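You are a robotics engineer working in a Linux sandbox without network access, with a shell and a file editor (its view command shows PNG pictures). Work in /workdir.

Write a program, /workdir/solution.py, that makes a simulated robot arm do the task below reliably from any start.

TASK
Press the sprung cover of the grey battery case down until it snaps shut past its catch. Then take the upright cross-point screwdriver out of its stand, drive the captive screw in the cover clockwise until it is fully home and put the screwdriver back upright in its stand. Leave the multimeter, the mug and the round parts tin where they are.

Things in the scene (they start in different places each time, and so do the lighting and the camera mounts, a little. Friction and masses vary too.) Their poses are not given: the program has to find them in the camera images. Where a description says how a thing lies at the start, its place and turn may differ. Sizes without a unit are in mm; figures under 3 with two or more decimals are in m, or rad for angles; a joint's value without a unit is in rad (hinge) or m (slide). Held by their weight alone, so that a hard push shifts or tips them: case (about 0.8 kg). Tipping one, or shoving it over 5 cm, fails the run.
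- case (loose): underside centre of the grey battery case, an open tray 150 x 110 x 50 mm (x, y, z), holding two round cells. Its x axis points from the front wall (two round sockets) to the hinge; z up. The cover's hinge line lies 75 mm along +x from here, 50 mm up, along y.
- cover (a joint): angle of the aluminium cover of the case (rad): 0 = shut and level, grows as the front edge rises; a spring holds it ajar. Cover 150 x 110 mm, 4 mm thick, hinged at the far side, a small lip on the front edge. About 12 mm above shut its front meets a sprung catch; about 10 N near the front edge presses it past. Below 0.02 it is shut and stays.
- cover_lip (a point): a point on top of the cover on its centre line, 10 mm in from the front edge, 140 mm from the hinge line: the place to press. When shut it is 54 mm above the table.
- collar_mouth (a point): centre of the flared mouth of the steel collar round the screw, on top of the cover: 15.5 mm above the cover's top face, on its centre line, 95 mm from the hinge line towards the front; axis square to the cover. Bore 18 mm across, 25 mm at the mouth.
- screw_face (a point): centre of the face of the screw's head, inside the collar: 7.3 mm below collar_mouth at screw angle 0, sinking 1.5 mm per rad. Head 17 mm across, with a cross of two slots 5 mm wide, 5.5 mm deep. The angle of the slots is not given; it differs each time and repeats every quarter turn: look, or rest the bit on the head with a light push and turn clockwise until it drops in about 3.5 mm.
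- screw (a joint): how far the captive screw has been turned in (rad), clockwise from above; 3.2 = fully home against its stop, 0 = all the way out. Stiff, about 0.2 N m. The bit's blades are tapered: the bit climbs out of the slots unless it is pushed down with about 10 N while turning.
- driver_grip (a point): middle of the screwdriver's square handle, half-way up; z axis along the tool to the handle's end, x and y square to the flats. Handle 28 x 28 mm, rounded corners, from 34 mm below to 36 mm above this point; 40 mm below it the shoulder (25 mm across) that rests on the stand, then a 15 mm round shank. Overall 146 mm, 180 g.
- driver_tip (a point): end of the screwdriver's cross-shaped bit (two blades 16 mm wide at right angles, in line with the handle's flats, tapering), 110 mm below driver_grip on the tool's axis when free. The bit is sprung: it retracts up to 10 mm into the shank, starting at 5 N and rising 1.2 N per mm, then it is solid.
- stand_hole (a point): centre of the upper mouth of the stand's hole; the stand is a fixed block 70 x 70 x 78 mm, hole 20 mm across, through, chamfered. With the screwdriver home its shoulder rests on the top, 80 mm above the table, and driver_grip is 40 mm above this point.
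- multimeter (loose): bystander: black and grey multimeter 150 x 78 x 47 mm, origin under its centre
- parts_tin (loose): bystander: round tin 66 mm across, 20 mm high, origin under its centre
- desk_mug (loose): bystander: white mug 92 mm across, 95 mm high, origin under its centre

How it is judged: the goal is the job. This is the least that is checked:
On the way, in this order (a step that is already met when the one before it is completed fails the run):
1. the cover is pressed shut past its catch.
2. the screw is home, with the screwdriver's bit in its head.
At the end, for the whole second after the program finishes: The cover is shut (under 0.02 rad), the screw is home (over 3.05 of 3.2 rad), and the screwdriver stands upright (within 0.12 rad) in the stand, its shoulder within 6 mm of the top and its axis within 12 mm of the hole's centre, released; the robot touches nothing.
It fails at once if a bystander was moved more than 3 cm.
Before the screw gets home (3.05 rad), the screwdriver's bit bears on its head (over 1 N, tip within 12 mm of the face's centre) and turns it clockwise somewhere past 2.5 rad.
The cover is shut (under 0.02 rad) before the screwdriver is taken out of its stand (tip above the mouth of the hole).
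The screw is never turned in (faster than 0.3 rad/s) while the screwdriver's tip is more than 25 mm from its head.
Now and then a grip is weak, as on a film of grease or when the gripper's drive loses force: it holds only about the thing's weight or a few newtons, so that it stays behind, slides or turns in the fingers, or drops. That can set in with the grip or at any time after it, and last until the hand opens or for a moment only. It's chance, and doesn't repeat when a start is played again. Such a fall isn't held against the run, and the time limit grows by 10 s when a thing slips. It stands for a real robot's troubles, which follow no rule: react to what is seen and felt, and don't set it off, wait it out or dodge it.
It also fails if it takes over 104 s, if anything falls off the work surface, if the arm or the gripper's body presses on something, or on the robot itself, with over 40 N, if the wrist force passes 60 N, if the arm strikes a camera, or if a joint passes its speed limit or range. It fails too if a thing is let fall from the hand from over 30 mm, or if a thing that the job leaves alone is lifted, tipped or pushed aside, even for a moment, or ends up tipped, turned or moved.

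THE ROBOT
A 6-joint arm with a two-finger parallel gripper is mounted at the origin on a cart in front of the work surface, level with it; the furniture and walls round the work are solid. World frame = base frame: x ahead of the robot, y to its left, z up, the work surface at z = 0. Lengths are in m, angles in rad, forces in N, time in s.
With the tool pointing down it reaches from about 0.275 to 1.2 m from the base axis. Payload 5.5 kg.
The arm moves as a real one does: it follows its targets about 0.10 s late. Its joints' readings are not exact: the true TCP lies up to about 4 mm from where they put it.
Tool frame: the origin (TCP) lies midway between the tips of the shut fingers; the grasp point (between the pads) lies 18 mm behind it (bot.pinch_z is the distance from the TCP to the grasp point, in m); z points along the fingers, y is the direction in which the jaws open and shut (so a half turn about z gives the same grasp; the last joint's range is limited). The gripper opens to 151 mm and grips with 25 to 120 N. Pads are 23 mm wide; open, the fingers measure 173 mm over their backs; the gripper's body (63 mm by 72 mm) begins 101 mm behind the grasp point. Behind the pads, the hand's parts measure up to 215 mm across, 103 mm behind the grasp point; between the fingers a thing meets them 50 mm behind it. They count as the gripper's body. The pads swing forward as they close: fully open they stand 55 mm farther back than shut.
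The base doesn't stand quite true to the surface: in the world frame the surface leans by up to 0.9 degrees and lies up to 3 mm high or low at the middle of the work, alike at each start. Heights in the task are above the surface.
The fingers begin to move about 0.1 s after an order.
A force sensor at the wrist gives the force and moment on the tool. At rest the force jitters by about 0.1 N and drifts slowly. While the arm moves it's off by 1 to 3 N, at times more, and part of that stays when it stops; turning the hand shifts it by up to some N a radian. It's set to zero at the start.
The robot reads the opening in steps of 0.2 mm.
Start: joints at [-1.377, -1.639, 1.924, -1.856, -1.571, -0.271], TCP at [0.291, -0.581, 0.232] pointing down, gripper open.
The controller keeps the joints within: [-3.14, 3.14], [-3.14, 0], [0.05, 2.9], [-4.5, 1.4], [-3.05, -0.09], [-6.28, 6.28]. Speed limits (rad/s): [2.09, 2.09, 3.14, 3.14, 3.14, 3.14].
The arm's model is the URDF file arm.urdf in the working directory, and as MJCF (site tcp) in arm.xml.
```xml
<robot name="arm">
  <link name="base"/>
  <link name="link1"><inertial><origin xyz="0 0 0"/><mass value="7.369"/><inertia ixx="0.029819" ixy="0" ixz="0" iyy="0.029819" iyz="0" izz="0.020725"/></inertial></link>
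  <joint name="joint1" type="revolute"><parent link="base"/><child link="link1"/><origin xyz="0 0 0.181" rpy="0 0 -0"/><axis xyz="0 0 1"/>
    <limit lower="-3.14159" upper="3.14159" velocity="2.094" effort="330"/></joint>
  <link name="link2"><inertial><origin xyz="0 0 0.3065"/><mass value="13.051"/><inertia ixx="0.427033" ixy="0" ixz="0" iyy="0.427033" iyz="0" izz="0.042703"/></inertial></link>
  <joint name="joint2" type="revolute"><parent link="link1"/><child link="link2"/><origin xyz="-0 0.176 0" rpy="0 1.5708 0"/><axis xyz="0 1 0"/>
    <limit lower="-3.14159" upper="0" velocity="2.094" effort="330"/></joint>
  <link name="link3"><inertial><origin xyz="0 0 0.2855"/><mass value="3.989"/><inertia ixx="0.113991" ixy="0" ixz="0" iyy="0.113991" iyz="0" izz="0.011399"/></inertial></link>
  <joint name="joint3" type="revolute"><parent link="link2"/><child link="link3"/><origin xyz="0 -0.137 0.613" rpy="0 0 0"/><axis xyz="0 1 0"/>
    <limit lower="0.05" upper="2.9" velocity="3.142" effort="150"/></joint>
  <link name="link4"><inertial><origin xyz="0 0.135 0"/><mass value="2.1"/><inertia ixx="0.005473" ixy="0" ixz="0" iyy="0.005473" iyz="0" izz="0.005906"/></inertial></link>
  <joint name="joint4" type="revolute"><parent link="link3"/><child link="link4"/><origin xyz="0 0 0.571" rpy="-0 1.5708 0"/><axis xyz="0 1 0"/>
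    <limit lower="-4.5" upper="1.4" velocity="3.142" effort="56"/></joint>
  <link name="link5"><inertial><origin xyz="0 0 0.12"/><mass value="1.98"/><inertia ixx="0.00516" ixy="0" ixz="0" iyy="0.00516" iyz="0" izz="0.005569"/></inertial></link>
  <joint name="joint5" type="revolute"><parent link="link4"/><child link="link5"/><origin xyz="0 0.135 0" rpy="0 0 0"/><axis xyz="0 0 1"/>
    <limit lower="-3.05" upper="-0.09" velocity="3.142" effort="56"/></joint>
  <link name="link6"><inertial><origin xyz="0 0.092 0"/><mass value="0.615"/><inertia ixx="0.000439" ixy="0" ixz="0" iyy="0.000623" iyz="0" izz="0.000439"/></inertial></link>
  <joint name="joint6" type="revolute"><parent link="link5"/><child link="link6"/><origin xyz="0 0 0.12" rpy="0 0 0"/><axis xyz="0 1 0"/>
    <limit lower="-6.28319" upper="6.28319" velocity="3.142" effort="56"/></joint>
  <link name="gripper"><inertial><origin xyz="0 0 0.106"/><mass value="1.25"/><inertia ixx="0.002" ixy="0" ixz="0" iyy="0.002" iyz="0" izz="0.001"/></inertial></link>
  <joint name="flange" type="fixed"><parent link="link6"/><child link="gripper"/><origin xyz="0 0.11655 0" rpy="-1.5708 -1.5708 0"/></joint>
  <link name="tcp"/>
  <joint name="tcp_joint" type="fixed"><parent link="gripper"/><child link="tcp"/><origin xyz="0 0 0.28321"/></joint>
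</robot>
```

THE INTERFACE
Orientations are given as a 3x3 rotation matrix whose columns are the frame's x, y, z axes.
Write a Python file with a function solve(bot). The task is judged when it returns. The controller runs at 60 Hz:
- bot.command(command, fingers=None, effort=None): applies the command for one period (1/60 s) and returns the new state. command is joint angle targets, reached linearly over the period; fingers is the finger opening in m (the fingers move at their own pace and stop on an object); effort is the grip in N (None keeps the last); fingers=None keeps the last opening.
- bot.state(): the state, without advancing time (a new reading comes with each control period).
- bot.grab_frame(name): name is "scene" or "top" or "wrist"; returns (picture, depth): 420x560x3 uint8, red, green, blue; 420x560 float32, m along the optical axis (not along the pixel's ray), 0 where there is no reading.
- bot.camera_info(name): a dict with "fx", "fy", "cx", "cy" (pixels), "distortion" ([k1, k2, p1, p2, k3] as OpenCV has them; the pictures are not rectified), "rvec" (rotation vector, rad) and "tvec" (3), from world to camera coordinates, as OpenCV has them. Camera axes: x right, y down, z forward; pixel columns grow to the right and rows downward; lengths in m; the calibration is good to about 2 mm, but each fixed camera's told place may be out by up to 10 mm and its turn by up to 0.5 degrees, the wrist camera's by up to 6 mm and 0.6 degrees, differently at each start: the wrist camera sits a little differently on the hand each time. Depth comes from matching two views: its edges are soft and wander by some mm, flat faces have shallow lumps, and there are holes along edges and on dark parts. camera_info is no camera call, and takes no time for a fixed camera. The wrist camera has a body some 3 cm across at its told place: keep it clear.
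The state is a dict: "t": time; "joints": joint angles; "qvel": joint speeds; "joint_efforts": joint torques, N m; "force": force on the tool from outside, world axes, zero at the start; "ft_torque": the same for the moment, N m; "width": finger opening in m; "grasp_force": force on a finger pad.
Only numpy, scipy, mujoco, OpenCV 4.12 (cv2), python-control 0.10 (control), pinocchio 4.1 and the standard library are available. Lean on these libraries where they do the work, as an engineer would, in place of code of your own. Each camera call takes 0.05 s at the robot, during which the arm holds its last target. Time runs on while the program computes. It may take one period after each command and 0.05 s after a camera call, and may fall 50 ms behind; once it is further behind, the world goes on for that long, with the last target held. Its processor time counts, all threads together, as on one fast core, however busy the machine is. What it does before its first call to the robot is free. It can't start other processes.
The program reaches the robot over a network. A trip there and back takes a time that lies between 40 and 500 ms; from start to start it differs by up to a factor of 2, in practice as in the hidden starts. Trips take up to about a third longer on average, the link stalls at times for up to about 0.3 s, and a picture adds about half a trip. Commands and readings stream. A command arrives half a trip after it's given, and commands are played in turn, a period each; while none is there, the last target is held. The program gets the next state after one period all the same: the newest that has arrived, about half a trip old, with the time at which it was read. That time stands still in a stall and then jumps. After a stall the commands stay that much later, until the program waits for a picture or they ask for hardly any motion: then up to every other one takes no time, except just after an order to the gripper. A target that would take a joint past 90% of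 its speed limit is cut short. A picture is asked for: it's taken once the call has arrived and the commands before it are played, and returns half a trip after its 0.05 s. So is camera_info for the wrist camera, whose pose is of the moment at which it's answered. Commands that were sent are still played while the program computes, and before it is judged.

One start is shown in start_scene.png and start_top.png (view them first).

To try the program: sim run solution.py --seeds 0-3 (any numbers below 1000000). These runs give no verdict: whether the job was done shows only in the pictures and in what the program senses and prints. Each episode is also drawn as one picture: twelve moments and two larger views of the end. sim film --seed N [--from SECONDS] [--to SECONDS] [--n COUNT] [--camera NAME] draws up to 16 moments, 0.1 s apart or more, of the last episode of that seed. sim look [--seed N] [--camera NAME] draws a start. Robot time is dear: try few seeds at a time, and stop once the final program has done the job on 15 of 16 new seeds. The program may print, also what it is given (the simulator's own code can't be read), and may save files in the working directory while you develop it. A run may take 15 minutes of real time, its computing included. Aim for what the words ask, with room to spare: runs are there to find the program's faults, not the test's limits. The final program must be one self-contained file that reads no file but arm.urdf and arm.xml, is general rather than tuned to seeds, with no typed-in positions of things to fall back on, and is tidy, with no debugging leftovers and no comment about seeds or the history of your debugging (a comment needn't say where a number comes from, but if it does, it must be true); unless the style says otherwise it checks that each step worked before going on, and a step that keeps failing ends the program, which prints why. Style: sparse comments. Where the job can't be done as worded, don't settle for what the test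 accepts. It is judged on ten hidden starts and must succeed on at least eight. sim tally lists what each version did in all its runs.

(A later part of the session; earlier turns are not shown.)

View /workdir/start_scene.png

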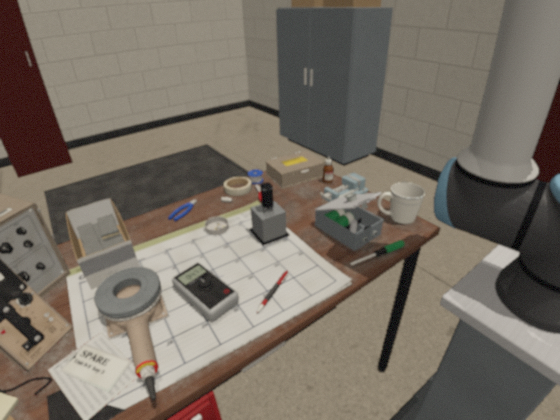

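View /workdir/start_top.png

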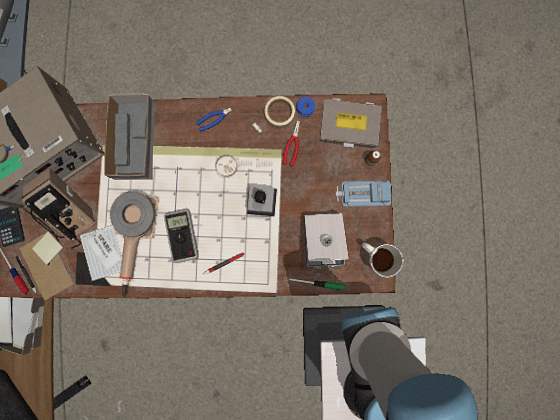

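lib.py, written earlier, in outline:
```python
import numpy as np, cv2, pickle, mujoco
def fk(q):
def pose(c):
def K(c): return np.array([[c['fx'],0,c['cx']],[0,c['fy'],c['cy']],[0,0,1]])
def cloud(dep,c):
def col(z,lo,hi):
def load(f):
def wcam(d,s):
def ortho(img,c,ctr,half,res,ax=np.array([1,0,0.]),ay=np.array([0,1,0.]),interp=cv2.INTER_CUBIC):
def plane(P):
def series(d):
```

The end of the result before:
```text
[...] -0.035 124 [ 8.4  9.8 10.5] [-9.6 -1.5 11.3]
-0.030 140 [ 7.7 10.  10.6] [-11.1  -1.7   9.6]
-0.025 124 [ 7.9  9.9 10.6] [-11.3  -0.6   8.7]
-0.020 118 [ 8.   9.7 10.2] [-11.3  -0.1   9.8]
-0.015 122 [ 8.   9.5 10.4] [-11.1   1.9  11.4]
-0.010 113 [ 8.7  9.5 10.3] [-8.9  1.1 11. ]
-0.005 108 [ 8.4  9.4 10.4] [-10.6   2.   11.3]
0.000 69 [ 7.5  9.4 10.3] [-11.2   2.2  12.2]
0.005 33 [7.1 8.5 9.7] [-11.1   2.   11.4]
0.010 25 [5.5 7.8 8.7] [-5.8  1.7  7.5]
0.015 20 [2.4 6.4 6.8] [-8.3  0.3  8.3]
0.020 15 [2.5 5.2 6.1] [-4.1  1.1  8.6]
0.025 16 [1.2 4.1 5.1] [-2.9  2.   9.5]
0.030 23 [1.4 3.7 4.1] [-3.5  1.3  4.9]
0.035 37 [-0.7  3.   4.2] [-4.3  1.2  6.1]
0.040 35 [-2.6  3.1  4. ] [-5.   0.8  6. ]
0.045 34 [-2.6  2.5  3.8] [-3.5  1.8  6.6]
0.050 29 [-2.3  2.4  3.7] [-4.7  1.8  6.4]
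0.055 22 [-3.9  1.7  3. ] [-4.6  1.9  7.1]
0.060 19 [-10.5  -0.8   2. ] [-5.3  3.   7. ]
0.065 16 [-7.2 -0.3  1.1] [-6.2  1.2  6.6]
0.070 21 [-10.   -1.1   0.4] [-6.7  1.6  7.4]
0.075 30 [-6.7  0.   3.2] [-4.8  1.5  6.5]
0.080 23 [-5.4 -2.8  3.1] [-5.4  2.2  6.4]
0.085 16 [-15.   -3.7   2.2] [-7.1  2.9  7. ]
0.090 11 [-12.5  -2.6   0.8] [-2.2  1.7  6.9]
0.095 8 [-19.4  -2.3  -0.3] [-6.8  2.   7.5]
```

```bash
cd /workdir; cat > solution.py <<'E'
"""Shut the battery case, drive its captive screw home and return the screwdriver to its stand.

A hand pose is [x, y, z, yaw, pitch] of the TCP; at pitch 0 the fingers point straight down.
"""
from dataclasses import dataclass

import cv2
import mujoco
import numpy as np
from scipy.optimize import least_squares

DT = 1 / 60
UP = np.array([0.0, 0.0, 1.0])
QUARTER = np.pi / 2
JOINT_SPEEDS = np.array([2.09, 2.09, 3.14, 3.14, 3.14, 3.14])
SENSOR_TO_TCP = 0.283

HINGE_HEIGHT = 0.050
COVER_THICKNESS = 0.004
PRESS_RADIUS = 0.134
COLLAR_RADIUS = 0.095
COLLAR_HEIGHT = 0.0155
FACE_DEPTH = 0.0073
SCREW_LEAD = 0.0015
SCREW_HOME = 3.2
SLOT_DROP = 0.0035
STAND_HEIGHT = 0.080

# Distances along the screwdriver from the middle of its handle.
TO_END, TO_SHOULDER, TO_TIP = 0.036, 0.040, 0.110
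BIT_PRELOAD, BIT_RATE = 5.0, 1200.0

GRIP_DEPTH = 0.006
GRIP_FORCE = 80.0
LIGHT_GRIP = 25.0
OPENING = 0.060
PUSH = 13.0


class Failure(Exception):
    """A step keeps failing."""


class Slip(Exception):
    """The screwdriver is no longer held as it was."""


def rot(vector):
    return cv2.Rodrigues(np.asarray(vector, float))[0]


def attitude(yaw, pitch=0.0):
    return rot([0, 0, yaw]) @ np.diag([1.0, -1.0, -1.0]) @ rot([0, pitch, 0])


def heading(yaw):
    return np.array([np.cos(yaw), np.sin(yaw), 0.0])


def pose(position, yaw, pitch=0.0):
    return np.r_[position, yaw, pitch]


def raised(hand, height):
    return hand + pose(UP * height, 0)


def nearest(angle, to, period=QUARTER):
    return angle + period * np.round((to - angle) / period)


def ease(s):
    return s ** 3 * (10 - 15 * s + 6 * s * s)


class Arm:
    def __init__(self, bot):
        self.model = mujoco.MjModel.from_xml_path("arm.xml")
        self.data = mujoco.MjData(self.model)
        self.bot = bot
        self.state = bot.state()
        self.q = np.array(self.state["joints"])
        position, R = self.fk(self.q)
        self.pose = pose(position, np.arctan2(R[1, 0], R[0, 0]))
        self.fingers, self.effort = None, None
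        self.zero = np.zeros(6)

    def fk(self, q):
        self.data.qpos[:] = q
        mujoco.mj_kinematics(self.model, self.data)
        return self.data.site_xpos[0].copy(), self.data.site_xmat[0].reshape(3, 3).copy()

    def ik(self, hand, q):
        goal, J = attitude(*hand[3:]), np.zeros((6, 6))
        low, high = self.model.jnt_range.T
        for _ in range(40):
            position, R = self.fk(q)
            error = np.r_[hand[:3] - position, 0.5 * np.cross(R.T, goal.T).sum(0)]
            if np.abs(error).max() < 1e-6 and (q > low + 0.05).all() and (q < high - 0.05).all():
                return q
            mujoco.mj_comPos(self.model, self.data)
            mujoco.mj_jacSite(self.model, self.data, J[:3], J[3:], 0)
            dq = np.linalg.solve(J.T @ J + 1e-6 * np.eye(6), J.T @ error)
            q = q + dq / max(1, np.abs(dq).max() / 0.4)
        raise Failure("a pose is out of the arm's reach")

    def path(self, start, goal, q, count=16):
        joints = [q]
        for hand in np.linspace(start, goal, count + 1)[1:]:
            joints.append(self.ik(hand, joints[-1]))
        return np.array(joints)

    def step(self, hand):
        self.q, self.pose = self.ik(hand, self.q), hand
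        self.state = self.bot.command(self.q, fingers=self.fingers, effort=self.effort)

    def hold(self, seconds):
        for _ in range(round(seconds / DT)):
            self.step(self.pose)

    def move(self, goal, accel=1.2, stop=lambda: False):
        """Move smoothly in a straight line; brake and return False if stop() comes true."""
        start, change = self.pose, goal - self.pose
        joints = self.path(start, goal, self.q)
        travel = (np.abs(np.diff(joints, axis=0)) / JOINT_SPEEDS).max() * (len(joints) - 1)
        seconds = max(0.25, 1.875 * travel / 0.65, np.sqrt(5.8 * np.linalg.norm(change[:3]) / accel),
                      0.9 * np.sqrt(np.abs(change[3:]).max()))
        s, pace, braking = 0.0, 1.0, False
        while s < 1 and pace > 0:
            braking = braking or stop()
            pace -= braking / 8
            s = min(1.0, s + pace * DT / seconds)
            self.step(start + ease(s) * change)
        return not braking

    def settle(self):
        """Wait until the readings, which come late, show the arm at rest on its target."""
        for _ in range(75):
            self.step(self.pose)
            if np.abs(self.state["joints"] - self.q).max() < 0.003 and np.abs(self.state["qvel"]).max() < 0.01:
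                return

    def tare(self):
        self.settle()
        readings = []
        for _ in range(10):
            self.step(self.pose)
            readings.append(np.r_[self.state["force"], self.state["ft_torque"]])
        self.zero = np.mean(readings, axis=0)

    def set_fingers(self, opening, effort):
        self.fingers, self.effort = opening, effort
        for _ in range(120):
            self.step(self.pose)
            gripping = opening == 0 and self.state["grasp_force"] > 0.8 * effort
            if gripping or abs(self.state["width"] - opening) < 0.002:
                break
        self.hold(0.15)

    @property
    def position(self):
        return self.fk(self.state["joints"])[0]

    @property
    def force(self):
        return self.state["force"] - self.zero[:3]

    @property
    def torque(self):
        return self.state["ft_torque"] - self.zero[3:]

    def lower(self, z, speed, until, give=lambda: np.zeros(3)):
        """Descend to z; return True once until() is met.

        The target never leads the late readings by much, which bounds the force of a contact.
        """
        deadline = self.state["t"] + 3 + 3 * abs(self.pose[2] - z) / speed
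        while self.state["t"] < deadline:
            if until():
                return True
            lead = self.position[2] - self.pose[2]
            if self.pose[2] <= z and lead < 0.0004:
                break
            drop = np.clip(self.pose[2] - z, 0, speed * DT) if lead < 0.45 * speed else 0.0
            self.step(self.pose + pose(give() * DT - UP * drop, 0))
        return False


class Camera:
    def __init__(self, bot, name):
        info = bot.camera_info(name)
        self.bot, self.name = bot, name
        self.R = rot(info["rvec"]).T
        self.position = -self.R @ np.asarray(info["tvec"], float)
        K = np.array([[info["fx"], 0, info["cx"]], [0, info["fy"], info["cy"]], [0, 0, 1]])
        pixels = np.indices((420, 560), float)[::-1].reshape(2, -1).T
        rays = cv2.undistortPoints(pixels[:, None].copy(), K, np.asarray(info["distortion"], float))[:, 0]
        self.rays = np.c_[rays, np.ones(len(rays))]

    def cloud(self):
        """Points in the frame that the camera's pose is given in."""
        depth = self.bot.grab_frame(self.name)[1].ravel()
        valid = depth > 0
        return (self.rays[valid] * depth[valid, None]) @ self.R.T + self.position

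    def transform(self, R, shift):
        self.R, self.position = R @ self.R, R @ self.position + shift


def near(points, centre, radius):
    return points[np.hypot(points[:, 0] - centre[0], points[:, 1] - centre[1]) < radius]


def fit_plane(points):
    """Robust fit of z = a x + b y + c."""
    if len(points) < 50:
        raise Failure("a surface is not where it was expected")
    A = np.c_[points[:, :2], np.ones(len(points))]
    keep = np.ones(len(points), bool)
    for _ in range(5):
        plane = np.linalg.lstsq(A[keep], points[keep, 2], rcond=None)[0]
        error = np.abs(A @ plane - points[:, 2])
        keep = error < 3.5 * np.median(error[keep])
    return plane


def level(plane, points):
    return points[..., :2] @ plane[:2] + plane[2]


def height(plane, points):
    return points[..., 2] - level(plane, points)


def blob(points, cell):
    """The largest connected patch of the points, seen from above."""
    if len(points) == 0:
        return points
    ij = ((points[:, :2] - points[:, :2].min(0)) / cell).astype(int)
    grid = np.zeros(ij.max(0) + 1, np.uint8)
    grid[tuple(ij.T)] = 1
    labels = cv2.connectedComponents(grid)[1][tuple(ij.T)]
    return points[labels == np.bincount(labels).argmax()]


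def rectangle(points):
    centre, size, angle = cv2.minAreaRect((points[:, :2] * 1000).astype(np.float32))
    return np.array(centre) / 1000, np.array(size) / 1000, np.radians(angle)


def find_table(points):
    points = points[::7][np.abs(points[::7, 2]) < 0.03]
    return fit_plane(points[np.abs(points[:, 2] - np.median(points[:, 2])) < 0.012])


class HeightMap:
    CELL, ORIGIN, SHAPE = 0.005, np.array([0.15, -0.9]), (200, 360)

    def __init__(self, points):
        points = near(points, (0, 0), 1.1)
        heights = np.clip(height(find_table(points), points), 0, 0.2).astype(np.float32)
        grid = np.full(self.SHAPE, -1, np.float32)
        np.maximum.at(grid, self.index(points), heights)
        self.grid = np.maximum(np.where(grid < 0, cv2.dilate(grid, np.ones((3, 3))), grid), 0)

    def index(self, points):
        ij = np.round((points[:, :2] - self.ORIGIN) / self.CELL).astype(int)
        return tuple(np.clip(ij, 0, np.array(self.SHAPE) - 1).T)

    def match(self, heights, mask):
        cost = cv2.matchTemplate(self.grid, heights.astype(np.float32), cv2.TM_SQDIFF, mask=mask.astype(np.float32))
        ij = np.unravel_index(cost.argmin(), cost.shape)
        return np.sqrt(abs(cost[ij]) / mask.sum()), self.ORIGIN + self.CELL * (np.array(ij) + len(mask) // 2)

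    def find_stand(self):
        r = np.hypot(*np.mgrid[-14:15, -14:15] * self.CELL)
        heights = STAND_HEIGHT * (r < 0.04) + (TO_SHOULDER + TO_END) * (r < 0.015)
        return self.match(heights, (r < 0.011) | (abs(r - 0.028) < 0.005) | (abs(r - 0.062) < 0.003))

    def find_case(self):
        x, y = np.mgrid[-20:21, -20:21] * self.CELL
        fits = []
        for yaw in np.arange(-np.pi, np.pi, np.pi / 12):
            u, v = x * np.cos(yaw) + y * np.sin(yaw), y * np.cos(yaw) - x * np.sin(yaw)
            cover = (abs(u) < 0.055) & (abs(v) < 0.046)
            beside = (abs(u) < 0.05) & (abs(abs(v) - 0.072) < 0.004)
            fits.append((*self.match(cover * ajar_height(u), cover | beside), yaw))
        return min(fits, key=lambda fit: fit[0])


def ajar_height(u):
    """Typical height of the open cover, u from its middle towards the hinge."""
    return 0.09 - 0.55 * u


def find_cover(points, table, centre, yaw):
    """Hinge centre, case yaw and angle of the open cover."""
    points = near(points, centre, 0.12)
    middle = near(points, centre, 0.045)
    expected = ajar_height((middle[:, :2] - centre[:2]) @ heading(yaw)[:2])
    plane = fit_plane(middle[np.abs(height(table, middle) - expected) < 0.03])
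    for _ in range(2):
        face = blob(points[(np.abs(height(plane, points)) < 0.003) & (height(table, points) > 0.06)], 0.003)
        plane = fit_plane(face)
    fall = table[:2] - plane[:2]
    slope, yaw = np.linalg.norm(fall), np.arctan2(fall[1], fall[0])
    angle, across = np.arctan(slope), heading(yaw + QUARTER)
    sides = np.percentile(face @ across, [2, 98])
    if not 0.085 < sides[1] - sides[0] < 0.12 or angle < 0.1:
        raise Failure("what the wrist camera sees is not the open cover")
    along = (plane[2] - table[2] - HINGE_HEIGHT - COVER_THICKNESS / np.cos(angle)) / slope
    hinge = along * heading(yaw) + sides.mean() * across
    return hinge + UP * (level(table, hinge) + HINGE_HEIGHT), yaw, angle


@dataclass
class Screw:
    mouth: np.ndarray
    cover: np.ndarray
    slots: float
    depth: float


def find_screw(points, guess):
    """The collar's mouth, the cover's plane, the yaw of the slots and the depth of the screw's face."""
    points = near(points, guess, 0.055)
    cover = fit_plane(points[np.abs(points[:, 2] - guess[2] + COLLAR_HEIGHT) < 0.009])
    rim = near(points, guess, 0.035)
    rim = blob(rim[np.abs(height(cover, rim) - COLLAR_HEIGHT) < 0.0025], 0.002)
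    if len(rim) < 100:
        raise Failure("the collar is not where it was expected")
    centre = least_squares(lambda c: np.linalg.norm(rim[:, :2] - c, axis=1) - 0.0132, rim[:, :2].mean(0),
                           loss="soft_l1", f_scale=0.002).x
    head = near(points, centre, 0.0072)
    offset = (head[:, :2] - centre) @ [1, 1j]
    keep = (np.abs(offset) > 0.0035) & (np.abs(height(cover, head)) < COLLAR_HEIGHT)
    if keep.sum() < 30:
        raise Failure("the screw's head cannot be seen")
    bearing, z = np.angle(offset[keep]), height(cover, head[keep])
    waves = np.c_[np.ones(len(z)), np.cos(4 * bearing), np.sin(4 * bearing), np.cos(bearing), np.sin(bearing)]
    mean, c, s = np.linalg.lstsq(waves, z, rcond=None)[0][:3]
    return Screw(np.r_[centre, level(cover, centre) + COLLAR_HEIGHT], cover,
                 np.arctan2(-s, -c) / 4, COLLAR_HEIGHT - mean - np.hypot(c, s))


def find_handle(points, guess, radius):
    """Centre and yaw of the square end of the standing handle, or None."""
    points = near(points, guess, radius)
    points = points[np.abs(points[:, 2] - guess[2]) < 0.012]
    if len(points) < 100:
        return None
    counts, edges = np.histogram(points[:, 2], 12)
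    z = np.median(points[np.abs(points[:, 2] - edges[counts.argmax():][:2].mean()) < 0.003, 2])
    centre, size, yaw = rectangle(blob(points[np.abs(points[:, 2] - z) < 0.003], 0.0015))
    return (np.r_[centre, z], yaw) if 0.018 < size.min() and size.max() < 0.034 else None


def driver_distance(x, y, z):
    """Signed distance to the screwdriver; z runs from the middle of the handle towards the tip."""
    def solid(side, end):
        return np.hypot(np.maximum(side, 0), np.maximum(end, 0)) + np.minimum(np.maximum(side, end), 0)

    corner, r = 0.004, np.hypot(x, y)
    handle = solid(solid(abs(x) - 0.014 + corner, abs(y) - 0.014 + corner), abs(z + 0.001) - 0.035 + corner) - corner
    shoulder = solid(r - 0.0125, abs(z - 0.035) - 0.005)
    shank = solid(r - 0.0075, abs(z - 0.070) - 0.035)
    return np.minimum(handle, np.minimum(shoulder, shank))


@dataclass
class Hold:
    """The screwdriver in the tool frame: the middle of its handle and its tilt between the pads."""
    x: float
    z: float
    tilt: float

    def point(self, along):
        return np.array([self.x + along * np.sin(self.tilt), 0, self.z + along * np.cos(self.tilt)])

    def hand(self, tip, yaw):
        """The hand pose that has the screwdriver upright with its tip at the given place."""
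        return pose(tip - attitude(yaw, -self.tilt) @ self.point(TO_TIP), yaw, -self.tilt)

    def moved(self, other):
        return np.linalg.norm(self.point(TO_TIP) - other.point(TO_TIP))


def find_hold(points, prior):
    """Fit the screwdriver to tool-frame points between the pads, or None if it is not there."""
    points = points[np.abs(points[:, 1]) < 0.008]
    points = points[(np.linalg.norm(points - prior.point(0.03), axis=1) < 0.11) & (points[:, 2] > -0.075)]

    def distance(x, z, tilt, P):
        dx, dz, c, s = P[:, 0] - x, P[:, 2] - z, np.cos(tilt), np.sin(tilt)
        return driver_distance(c * dx - s * dz, P[:, 1], s * dx + c * dz)

    slide, tilt = (a.reshape(-1, 1) for a in np.meshgrid(np.arange(-0.015, 0.05, 0.003), np.arange(-0.4, 0.41, 0.05)))
    tilt = tilt + prior.tilt
    x, z = prior.x + slide * np.sin(tilt), prior.z + slide * np.cos(tilt)
    best = np.exp(-(distance(x, z, tilt, points[::8]) / 0.003) ** 2).sum(1).argmax()
    fit = np.r_[x[best], z[best], tilt[best]]
    for reach in (0.006, 0.002):
        close = points[np.abs(distance(*fit, points)) < reach]
        if len(close) < 350:
            return None
        fit = least_squares(lambda f: distance(*f, close), fit, loss="cauchy", f_scale=0.0006,
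                            x_scale=[1, 1, 20], max_nfev=15).x
    return Hold(*fit)
E
cp solution.py head.py
python3 -c "
from lib import load,wcam,fk,cloud as cl,pose as cpose
from head import *
import time
np.set_printoptions(precision=4,suppress=True)
d=load('data/p2_31534.pkl')
def W(j):
    n,(im,dep),s,k=d['frames'][j]; P=cl(dep,wcam(d,s)).reshape(-1,3); return P[np.isfinite(P[:,0])],fk(s['joints'])
for j in (2,3,4,5,12,13):
    P,(p,R)=W(j); t=time.time(); print(find_screw(P,np.array([.4675,.1636,.0715])),time.time()-t,find_table(near(P,p,.25)))
for j in (6,7,8,9,14):
    P,(p,R)=W(j); print(find_handle(P,np.array([.494,.452,.156]),.035))
    Q=near(P,[.494,.452],.07); Q=blob(Q[abs(Q[:,2]-.079)<.003],.002); print('   stand',rectangle(Q),np.median(Q[:,2]))
for j in (8,9,10,12,13,14,2):
    P,(p,R)=W(j); t=time.time(); h=find_hold((P-p)@R+[.0043,-.002,0],Hold(0,-.024,0)); print(h,h and h.point(TO_TIP),time.time()-t)
"
```

```text
Screw(mouth=array([0.4703, 0.1641, 0.0715]), cover=array([ 0.004 , -0.0122,  0.0561]), slots=np.float64(0.16331273419380996), depth=np.float64(0.009279784675641374)) 0.026180744171142578 [ 0.0064 -0.0066  0.0001]
Screw(mouth=array([0.4753, 0.1632, 0.0714]), cover=array([ 0.0038, -0.0066,  0.0552]), slots=np.float64(0.12321337750310621), depth=np.float64(0.009693979150597977)) 0.017270803451538086 [ 0.0098 -0.0021 -0.0026]
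Screw(mouth=array([0.4761, 0.1689, 0.0714]), cover=array([-0.0013, -0.0062,  0.0575]), slots=np.float64(0.07901322941850811), depth=np.float64(0.009996271191392682)) 0.017392396926879883 [ 0.0059  0.0013 -0.0011]
Screw(mouth=array([0.4771, 0.171 , 0.0711]), cover=array([-0.0012, -0.0029,  0.0566]), slots=np.float64(0.19126020443558459), depth=np.float64(0.008731476919786693)) 0.013590574264526367 [ 0.0036  0.0017 -0.0005]
Screw(mouth=array([0.4702, 0.1663, 0.0713]), cover=array([ 0.0007, -0.0134,  0.0577]), slots=np.float64(0.1816433891499302), depth=np.float64(0.009999901378856318)) 0.014861583709716797 [ 0.0044 -0.0066  0.0009]
Screw(mouth=array([0.47  , 0.166 , 0.0713]), cover=array([ 0.0037, -0.0141,  0.0564]), slots=np.float64(0.27998146682467945), depth=np.float64(0.009361657176547935)) 0.015467643737792969 [ 0.0044 -0.0068  0.001 ]
(array([0.496 , 0.4541, 0.1547]), np.float64(1.4201622097436712))
   stand (array([0.4975, 0.4546]), array([0.0687, 0.0695]), np.float64(1.5039354039415307)) 0.07914052821616671
(array([0.4916, 0.45  , 0.1548]), np.float64(1.486903956138256))
   stand (array([0.4911, 0.4488]), array([0.0679, 0.0711]), np.float64(1.5183834523293742)) 0.07912532675632666
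(array([0.4904, 0.4507, 0.155 ]), np.float64(1.471732859514456))
   stand (array([0.4904, 0.4511]), array([0.07  , 0.0712]), np.float64(1.4765706247926396)) 0.07946463008339893
(array([0.4905, 0.4508, 0.1549]), np.float64(1.4474019534793832))
   stand (array([0.5007, 0.4498]), array([0.0693, 0.0509]), np.float64(1.4655892131957524)) 0.07931387547924597
(array([0.491 , 0.4514, 0.1546]), np.float64(1.430787823018924))
   stand (array([0.4901, 0.4507]), array([0.068 , 0.0708]), np.float64(1.508008975144916)) 0.07924650269420686
Hold(x=np.float64(0.00040413432187104317), z=np.float64(-0.024234107037607967), tilt=np.float64(0.016926064372677862)) [0.0023 0.     0.0858] 0.04328513145446777
Hold(x=np.float64(6.527608828608685e-05), z=np.float64(-0.023658336184307276), tilt=np.float64(0.014073074035308183)) [0.0016 0.     0.0863] 0.045629262924194336
Hold(x=np.float64(-2.3054779206621017e-05), z=np.float64(-0.023772006101724467), tilt=np.float64(0.006129557643574563)) [0.0007 0.     0.0862] 0.038909196853637695
Hold(x=np.float64(2.4640097710172718e-05), z=np.float64(-0.02376732560132171), tilt=np.float64(0.008732626289463575)) [0.001  0.     0.0862] 0.046083688735961914
Hold(x=np.float64(-7.071350248777586e-05), z=np.float64(-0.02371891759331608), tilt=np.float64(0.007219584904157236)) [0.0007 0.     0.0863] 0.042603254318237305
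Hold(x=np.float64(0.0032328295372916938), z=np.float64(0.009556777391931441), tilt=np.float64(0.06941693704948881)) [0.0109 0.     0.1193] 0.027623891830444336
Hold(x=np.float64(0.007603674691974936), z=np.float64(-0.003941129694338453), tilt=np.float64(0.3678606098209444)) [0.0472 0.     0.0987] 0.06159067153930664
```

```bash
cd /workdir; python3 - <<'E'
s=open('head.py').read()
a=s.index("class Camera:"); b=s.index("def near(")
s=s[:a]+'''class Camera:
    def __init__(self, bot, name):
        info = bot.camera_info(name)
        self.bot, self.name = bot, name
        self.R = rot(info["rvec"]).T
        self.position = -self.R @ np.asarray(info["tvec"], float)
        self.K = np.array([[info["fx"], 0, info["cx"]], [0, info["fy"], info["cy"]], [0, 0, 1]])
        self.distortion = np.asarray(info["distortion"], float)
        pixels = np.indices((420, 560), float)[::-1].reshape(2, -1).T
        rays = cv2.undistortPoints(pixels[:, None].copy(), self.K, self.distortion)[:, 0]
        self.rays = np.c_[rays, np.ones(len(rays))]


class View:
    """A frame from a camera whose pose is given relative to a carrier at (origin, axes)."""

    def __init__(self, camera, origin=np.zeros(3), axes=np.eye(3)):
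        picture, depth = camera.bot.grab_frame(camera.name)
        self.camera, self.origin, self.axes = camera, origin, axes
        self.R, self.position = axes @ camera.R, origin + axes @ camera.position
        self.grey = cv2.cvtColor(picture, cv2.COLOR_RGB2GRAY).astype(np.float32)
        valid = depth.ravel() > 0
        self.points = (camera.rays[valid] * depth.ravel()[valid, None]) @ self.R.T + self.position

    def local(self):
        return (self.points - self.origin) @ self.axes

    def patch(self, centre, cell, count):
        """The picture of a level square round centre; rows run along x, columns along y."""
        x, y = np.mgrid[-count:count + 1, -count:count + 1] * cell
        points = (centre + np.dstack([x, y, 0 * x]) - self.position) @ self.R
        pixels = cv2.projectPoints(points.reshape(-1, 3), np.zeros(3), np.zeros(3), self.camera.K, self.camera.distortion)[0]
        return cv2.remap(self.grey, pixels.reshape(*x.shape, 2).astype(np.float32), None, cv2.INTER_CUBIC)


'''+s[b:]
a=s.index("@dataclass\nclass Screw"); b=s.index("def find_handle(")
s=s[:a]+'''@dataclass
class Screw:
    mouth: np.ndarray
    cover: np.ndarray
    slots: float


def find_screw(view, guess, turned):
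    """The collar's mouth and the cover's plane from depth; the screw's axis and slots from the picture."""
    points = near(view.points, guess, 0.055)
    cover = fit_plane(points[np.abs(points[:, 2] - guess[2] + COLLAR_HEIGHT) < 0.009])
    rim = near(points, guess, 0.035)
    rim = blob(rim[np.abs(height(cover, rim) - COLLAR_HEIGHT) < 0.0025], 0.002)
    if len(rim) < 100:
        raise Failure("the collar is not where it was expected")
    centre = least_squares(lambda c: np.linalg.norm(rim[:, :2] - c, axis=1) - 0.0132, rim[:, :2].mean(0),
                           loss="soft_l1", f_scale=0.002).x
    mouth = np.r_[centre, level(cover, centre) + COLLAR_HEIGHT]

    cell, count, search = 0.00025, 32, 14
    patch = np.log(np.maximum(view.patch(mouth - UP * (FACE_DEPTH + SCREW_LEAD * turned), cell, count + search), 5))
    x, y = np.mgrid[-count:count + 1, -count:count + 1] * cell
    head = (np.hypot(x, y) < 0.0077).astype(np.float32)
    fits = []
    for yaw in np.arange(0, QUARTER, QUARTER / 60):
        from_slot = np.minimum(abs(x * np.cos(yaw) + y * np.sin(yaw)), abs(y * np.cos(yaw) - x * np.sin(yaw)))
        lands = np.tanh((from_slot - 0.0025) / 0.0007).astype(np.float32)
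        score = np.nan_to_num(cv2.matchTemplate(patch, lands, cv2.TM_CCOEFF_NORMED, mask=head), posinf=0)
        fits.append((score.max(), yaw, np.unravel_index(score.argmax(), score.shape)))
    score, slots, ij = max(fits)
    print("   screw score %.2f" % score, (np.array(ij) - search) * cell * 1000)
    if score < 0.4:
        raise Failure("the slots of the screw cannot be made out")
    return Screw(mouth + np.r_[(np.array(ij) - search) * cell, 0], cover, slots)


'''+s[b:]
s=s.replace("np.arange(-0.015, 0.05, 0.003)","np.arange(-0.015, 0.06, 0.003)")
open('head.py','w').write(s)
E
cat >> lib.py <<'E'
class FakeBot:
    def __init__(s,d): s.d=d; s.j=0
    def camera_info(s,n): return s.d['info'][n][0]
    def grab_frame(s,n): return s.d['frames'][s.j][1]
def viewer(d,mod):
    b=FakeBot(d); cam=mod.Camera(b,'wrist'); cam.position,cam.R=d['mount']
    def V(j):
        b.j=j; return mod.View(cam,*fk(d['frames'][j][2]['joints']))
    return V
E
python3 -c "
from lib import load,viewer
import head,time
from head import *
V=viewer(load('data/p2_31534.pkl'),head)
for j in (2,3,4,5,12,13):
    v=V(j); t=time.time(); print(find_screw(v,np.array([.4675,.1636,.0715]),0),time.time()-t)
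"
```

```text
   screw score 0.76 [0. 0.]
Screw(mouth=array([0.4703, 0.1641, 0.0715]), cover=array([ 0.004 , -0.0122,  0.0561]), slots=np.float64(0.15707963267948966)) 0.13627099990844727
   screw score 0.72 [0.25 1.  ]
Screw(mouth=array([0.4756, 0.1642, 0.0714]), cover=array([ 0.0038, -0.0066,  0.0552]), slots=np.float64(0.15707963267948966)) 0.13344740867614746
   screw score 0.76 [0.25 0.25]
Screw(mouth=array([0.4764, 0.1691, 0.0714]), cover=array([-0.0013, -0.0062,  0.0575]), slots=np.float64(0.15707963267948966)) 0.15276145935058594
   screw score 0.79 [-0.5  0. ]
Screw(mouth=array([0.4766, 0.171 , 0.0711]), cover=array([-0.0012, -0.0029,  0.0566]), slots=np.float64(0.15707963267948966)) 0.13897299766540527
   screw score 0.78 [-0.25 -0.75]
Screw(mouth=array([0.4699, 0.1655, 0.0713]), cover=array([ 0.0007, -0.0134,  0.0577]), slots=np.float64(0.15707963267948966)) 0.14214396476745605
   screw score 0.76 [-0.25 -0.5 ]
Screw(mouth=array([0.4698, 0.1655, 0.0713]), cover=array([ 0.0037, -0.0141,  0.0564]), slots=np.float64(0.15707963267948966)) 0.14709138870239258
```

```bash
cd /workdir; sed -i '/print("   screw score/d' head.py; cat > job.py <<'E'


class Job:
    def __init__(self, bot):
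        self.bot, self.arm = bot, Arm(bot)
        self.scene = HeightMap(View(Camera(bot, "top")).points)
        self.wrist = Camera(bot, "wrist")
        origin, axes = self.arm.fk(self.arm.q)
        self.wrist.R, self.wrist.position = axes.T @ self.wrist.R, axes.T @ (self.wrist.position - origin)
        self.screw = self.stand = self.hold = self.width = None
        self.first_slots, self.turned, self.home = None, 0.0, False

    def say(self, text):
        print(f"{self.arm.state['t']:5.1f} s  {text}")

    def look(self):
        self.arm.hold(0.2)
        view = View(self.wrist, *self.arm.fk(self.arm.q))
        self.arm.state = self.bot.state()
        return view

    def run(self):
        (stand_error, stand), (case_error, case, yaw) = self.scene.find_stand(), self.scene.find_case()
        if max(stand_error, case_error) > 0.025:
            raise Failure("the case or the stand cannot be found")
        self.shut_cover(case, yaw)
        self.survey_stand(stand)
        self.take(self.stand - UP * (TO_TIP - TO_SHOULDER))
        for _ in range(6):
            try:
                if not self.home:
                    self.drive_screw()
                if self.home and self.put_back():
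                    return
            except Slip as slip:
                self.say(f"slip: {slip}")
                self.recover()
        raise Failure("the screwdriver keeps missing its place" if self.home else "the screw will not go home")

    # The cover

    def shut_cover(self, case, yaw):
        arm = self.arm
        arm.fingers, arm.effort = 0.0, GRIP_FORCE
        arm.move(pose(np.r_[case, 0.23] - 0.05 * heading(yaw), yaw))
        points = self.look().points
        hinge, yaw, angle = find_cover(points, find_table(near(points, case, 0.25)), case, yaw)
        mouth = hinge - COLLAR_RADIUS * heading(yaw) + UP * (COVER_THICKNESS + COLLAR_HEIGHT)
        for _ in range(3):
            touched = self.press(hinge, yaw, angle)
            view = self.view_screw(mouth, yaw)
            cover = fit_plane(blob(near(view.points[view.points[:, 2] > hinge[2] - 0.01], mouth - 0.02 * heading(yaw), 0.0)
                                   , 0.003)) if False else None
            break
        self.calibrate(view, mouth, yaw, touched)

    def press(self, hinge, yaw, angle):
        """Follow the cover down with the shut fingertips; return where they felt it bottom out."""
        arm = self.arm

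        def lip(a):
            rise = PRESS_RADIUS * np.sin(a) + COVER_THICKNESS + 0.012 * np.tan(a)
            return pose(hinge - PRESS_RADIUS * np.cos(a) * heading(yaw) + UP * rise, yaw)

        arm.move(raised(lip(angle), 0.008))
        arm.tare()
        catch = min(angle, 0.15)
        for s in np.linspace(0, 1, 90):
            if arm.force[2] > 15:
                break
            arm.step(raised(lip(angle + ease(s) * (catch - angle)), 0.008 * (1 - ease(min(1, 3 * s)))))
        floor = lip(0)[2] - 0.010
        arm.lower(floor, 0.008, lambda: arm.force[2] > 5.5)
        arm.lower(floor, 0.005, lambda: not 2.5 < arm.force[2] < 20)
        felt = arm.lower(floor, 0.003, lambda: arm.force[2] > 5)
        touched = arm.position
        arm.move(raised(arm.pose, 0.04))
        return touched if felt else None

    def view_screw(self, mouth, yaw):
        self.arm.move(pose(mouth + UP * 0.035 - 0.04 * heading(yaw), yaw))
        return self.look()

    def calibrate(self, view, mouth, yaw, touched):
        """Correct the wrist camera's mount from two opposite views of the screw and the touched cover."""
        views = view, self.view_screw(mouth, yaw + np.pi)
        a, b = (find_screw(v, mouth, 0) for v in views)
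        tables = [find_table(near(v.points, mouth, 0.25)) for v in views]
        self.table = np.mean(tables, axis=0)
        lean = (tables[0] - tables[1]) / 2
        turn = rot(view.axes.T @ [-lean[1], lean[0], 0])
        true = (a.mouth + b.mouth) / 2
        lift = touched[2] - (level(self.table, touched) + height(self.table, true) - COLLAR_HEIGHT)
        true += UP * lift
        self.table[2] += lift
        seen, actual = ((p - view.origin) @ view.axes for p in (a.mouth, true))
        self.wrist.R, self.wrist.position = turn @ self.wrist.R, turn @ (self.wrist.position - seen) + actual
        self.screw, self.first_slots = Screw(true, a.cover, a.slots), a.slots
        print('calib', lean, lift, actual - seen, a.slots, b.slots, height(self.table, true), a.cover - tables[0], b.cover - tables[1])

    # Holding the screwdriver

    def survey_stand(self, guess):
        arm = self.arm
        top = np.r_[guess, level(self.table, guess) + STAND_HEIGHT]
        end = top + UP * (TO_SHOULDER + TO_END)
        arm.move(raised(arm.pose, end[2] + 0.025 - arm.pose[2]))
        arm.fingers = OPENING
        yaw = nearest(self.screw.slots, 2.4)
        arm.move(pose(end + UP * 0.025 - 0.03 * heading(yaw), yaw))
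        points = near(self.look().points, top, 0.08)
        face = blob(points[np.abs(points[:, 2] - top[2]) < 0.003], 0.002)
        handle = find_handle(points, end, 0.045)
        if handle is None or len(face) < 500:
            raise Failure("the screwdriver is not in its stand")
        print('stand', rectangle(face), np.median(face[:, 2]) - top[2], handle)
        self.stand = np.r_[rectangle(face)[0], np.median(face[:, 2])]
        arm.move(pose(handle[0] + UP * 0.01, nearest(handle[1], yaw)))

    def take(self, tip):
        """Grip the screwdriver, which stands with its tip at the given place, and lift it a little."""
        arm = self.arm
        for _ in range(4):
            handle = find_handle(self.look().points, tip + UP * (TO_TIP + TO_END), 0.035)
            if handle is None:
                raise Slip("it is not standing where it was left")
            end, yaw = handle
            print('handle', end, yaw)
            reach = self.bot.pinch_z + GRIP_DEPTH
            arm.move(pose(end - UP * (TO_END + reach), nearest(yaw, arm.pose[3])))
            arm.tare()
            arm.set_fingers(0.0, GRIP_FORCE)
            self.hold, self.width = Hold(0.0, -reach, 0.0), arm.state["width"]
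            gripped = arm.pose
            if abs(self.width - 0.026) < 0.002:
                arm.move(raised(gripped, 0.015), accel=0.4)
                hold = find_hold(self.look().local(), self.hold)
                print('hold', hold, self.width, arm.force)
                if hold and abs(hold.z - self.hold.z) < 0.002 and not self.loosened():
                    self.hold = hold
                    return
                arm.effort = LIGHT_GRIP
                arm.lower(gripped[2], 0.01, lambda: arm.force[2] > 3)
            self.say("the grip did not hold; gripping again")
            arm.set_fingers(OPENING, GRIP_FORCE)
        raise Failure("the screwdriver cannot be gripped")

    def loosened(self):
        state = self.arm.state
        return abs(state["width"] - self.width) > 0.002 or state["grasp_force"] < 0.5 * LIGHT_GRIP

    def check_hold(self, view):
        hold = find_hold(view.local(), self.hold)
        print('   check', hold, self.arm.state['width'], self.arm.state['grasp_force'], self.arm.force)
        if hold is None or self.loosened() or hold.moved(self.hold) > 0.003:
            raise Slip("it has moved in the fingers")
        self.hold = hold

    def tip(self):
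        return self.arm.pose[:3] + attitude(*self.arm.pose[3:]) @ self.hold.point(TO_TIP)

    def carry(self, tip, yaw):
        if not self.arm.move(self.hold.hand(tip, yaw), accel=0.6, stop=self.loosened):
            raise Slip("the grip has let go")

    def carry_over(self, place, yaw):
        """Take the tip up clear of the stand and across to above a place."""
        clear = self.stand[2] + 0.014
        if self.tip()[2] < clear - 0.002:
            self.carry(np.r_[self.tip()[:2], clear], self.arm.pose[3])
        self.carry(np.r_[place[:2], clear], yaw)

    def give(self):
        """Sideways speed that yields to the force on the bit, taken from the wrist's moment."""
        lever = SENSOR_TO_TCP + self.hold.point(TO_TIP)[2]
        force = np.array([-self.arm.torque[1], self.arm.torque[0], 0]) / lever
        size = np.linalg.norm(force)
        return force / max(size, 1e-9) * np.clip(0.0003 * (size - 0.5), 0, 0.002)

    def recover(self):
        raise Failure("slipped")

    # The screw

    def inspect_screw(self):
        """Look past the held screwdriver at the screw and update how far it is turned."""
        yaw = self.arm.pose[3]
        self.carry_over(self.screw.mouth - 0.025 * heading(yaw), yaw)
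        view = self.look()
        self.check_hold(view)
        self.screw = find_screw(view, self.screw.mouth, self.turned)
        print('   screw', self.screw, self.turned, nearest(self.first_slots - self.screw.slots, self.turned))

    def drive_screw(self):
        arm = self.arm
        yaw = nearest(self.screw.slots, 2.4)
        self.carry_over(self.screw.mouth - 0.025 * heading(yaw), yaw)
        self.inspect_screw()
        mouth = self.screw.mouth
        self.carry(mouth + UP * 0.003, yaw)
        arm.tare()
        seat = self.hold.hand(mouth - UP * (FACE_DEPTH + SLOT_DROP + SCREW_LEAD * self.turned), yaw)[2]
        arm.lower(seat - 0.012, 0.008, lambda: arm.force[2] > 7, self.give)
        print('contact', arm.state['t'], arm.position[2] + (arm.force[2] - BIT_PRELOAD) / BIT_RATE - seat, arm.force)
        self.turn()
        arm.move(raised(arm.pose, 0.016), accel=0.2)
        self.check_hold(self.look())
        self.inspect_screw()
        self.home = True

    def turn(self):
        arm = self.arm
        tip, yaw = self.tip(), arm.pose[3]
        start, rate = yaw, 0.0
        for i in range(60 * 14):
            wanted = arm.position[2] - (PUSH - arm.force[2]) / BIT_RATE
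            tip = tip + self.give() * DT + UP * np.clip(3 * (wanted - arm.pose[2]), -0.006, 0.006) * DT
            goal = 0 if i < 40 else 0.9 if start - yaw < 2.8 else 0.15
            rate += np.clip(goal - rate, -3 * DT, 2 * DT)
            yaw -= rate * DT
            arm.step(self.hold.hand(tip, yaw))
            if start - yaw > 3.65 or arm.torque[2] > 0.6:
                break
        self.turned = 3.2
        arm.hold(0.5)

    def put_back(self):
        arm = self.arm
        yaw = arm.pose[3]
        self.carry_over(self.stand, yaw)
        self.check_hold(self.look())
        self.carry(self.stand + UP * 0.004, yaw)
        arm.effort = LIGHT_GRIP
        arm.tare()
        rest = self.hold.hand(self.stand - UP * (TO_TIP - TO_SHOULDER), yaw)[2]
        blocked = lambda: arm.force[2] > 4
        r = arm.lower(rest + 0.058, 0.015, blocked, self.give) or arm.lower(rest + 0.005, 0.035, blocked, self.give) or arm.lower(rest - 0.004, 0.004, blocked, self.give)
        print('put', r, arm.position[2] - rest, arm.force)
        arm.set_fingers(OPENING, LIGHT_GRIP)
        arm.move(raised(arm.pose, 0.09))
        print(find_handle(self.look().points, self.stand + UP * (TO_SHOULDER + TO_END), 0.035), self.stand)
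        return True


def solve(bot):
    try:
        Job(bot).run()
    except Failure as failure:
        print(f"Stopped: {failure}")
E
cat > mk.sh <<'E'
cat head.py job.py > solution.py
(cat head.py job.py ${2:-/dev/null}; echo "TAG='$1'"; cat rec.py) > dev.py
E
sh mk.sh a; sim run dev.py --seeds 3-4
```

```text
seed 3: ran (42.94 s, 0.91 s of it while the program computed)
  peaks (forces smoothed over 0.04 s; joint_speed as a share of its limit): {'wrist_N': 16.05, 'joint_speed': 0.64}
  printed:
    calib [-1.84791307e-03  5.92654871e-03 -3.97504823e-06] -0.003579794116467125 [-0.00150724  0.0001064   0.00370629] 1.3875367553354918 1.3875367553354918 0.06928659954853976 [-0.00412687 -0.00315899  0.05600942] [-0.00749746 -0.00529896  0.05783487]
    stand (array([0.5481731 , 0.43416208]), array([0.06655597, 0.06768401]), np.float64(1.2875378527221613)) -0.0021896710319445484 (array([0.54792676, 0.43427637, 0.15529576]), np.float64(1.3365340246671664))
    handle [0.54728033 0.43429706 0.15536838] 1.314384380722923
    hold Hold(x=np.float64(-0.0009859501017564218), z=np.float64(-0.023536247367893722), tilt=np.float64(0.0045010835258803275)) 0.025896 [ 0.48198916  0.06409511 -1.64782244]
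       check Hold(x=np.float64(-0.0009411208438054471), z=np.float64(-0.023584996721054727), tilt=np.float64(-0.0021727159042295298)) 0.025896 80.17039438452827 [ 0.4323463   0.14300241 -1.96964738]
       screw Screw(mouth=array([0.4244264 , 0.15933113, 0.07228258]), cover=array([-0.00229527, -0.00747816,  0.05894437]), slots=np.float64(1.3875367553354918)) 0.0 0.0
    contact 29.1833 -0.004284369898163304 [-0.84621458  0.8621769   7.092666  ]
       check Hold(x=np.float64(-0.0009956865921831141), z=np.float64(-0.023504564911880008), tilt=np.float64(-0.0029632029292512526)) 0.025896 80.16970097240119 [-0.10559548 -0.01457708  0.56692326]
       check Hold(x=np.float64(-0.0010594265265992933), z=np.float64(-0.0235640478934723), tilt=np.float64(0.0024866974880671244)) 0.025896 80.16629083325711 [ 0.17034236  0.21216997 -0.01970809]
    Stopped: the slots of the screw cannot be made out
    saved data/a_30041.pkl
seed 4: ran (42.76 s, 0.86 s of it while the program computed)
  peaks (forces smoothed over 0.04 s; joint_speed as a share of its limit): {'wrist_N': 12.9, 'joint_speed': 0.64}
  printed:
    calib [-0.00430614  0.00079534  0.00199638] 0.0035686946464499325 [-1.63127901e-03 -6.18312968e-05 -3.45820425e-03] 0.36651914291880916 0.36651914291880916 0.06942932498778696 [-0.00588399 -0.00624704  0.05755581] [-0.00653846 -0.00956052  0.05839605]
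    stand (array([0.54365039, 0.33593802]), array([0.06867263, 0.06730433]), np.float64(1.392475853893153)) -0.0015885832525496246 (array([0.54231378, 0.33762976, 0.15616915]), np.float64(1.5260308525575912))
    handle [0.542797   0.33829712 0.15609611] 1.5182970327520011
    hold Hold(x=np.float64(-0.002065509872257814), z=np.float64(-0.023496110291062394), tilt=np.float64(0.005379595043806966)) 0.025896 [-0.14061938  0.16997456 -1.55625846]
       check Hold(x=np.float64(-0.0021237204111084367), z=np.float64(-0.023469833835703245), tilt=np.float64(-0.0022864593195231144)) 0.025896 79.87500659738444 [ 0.22828592  0.09828452 -1.75305629]
       screw Screw(mouth=array([0.46008264, 0.15099673, 0.07270534]), cover=array([-0.00228965, -0.01032752,  0.0598093 ]), slots=np.float64(0.39269908169872414)) 0.0 -0.02617993877991498
    contact 28.9917 -0.0050012957325110685 [-3.33347882 -1.25195217  7.01194868]
       check Hold(x=np.float64(-0.002028243128526042), z=np.float64(-0.023502251584792595), tilt=np.float64(-0.0034976278707032236)) 0.025896 80.0392502368004 [-0.32577891 -0.56775732 -0.26642988]
       check Hold(x=np.float64(-0.001972375636257473), z=np.float64(-0.02341650438659994), tilt=np.float64(-0.004102839321238646)) 0.025896 80.04447329942366 [-0.73631476 -0.52366595 -0.05321312]
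    Stopped: the slots of the screw cannot be made out
    saved data/a_30854.pkl
seed 3 drawn, picture: /workdir/pics/film_8_3.png
seed 4 drawn, picture: /workdir/pics/film_8_4.png
2 run
```

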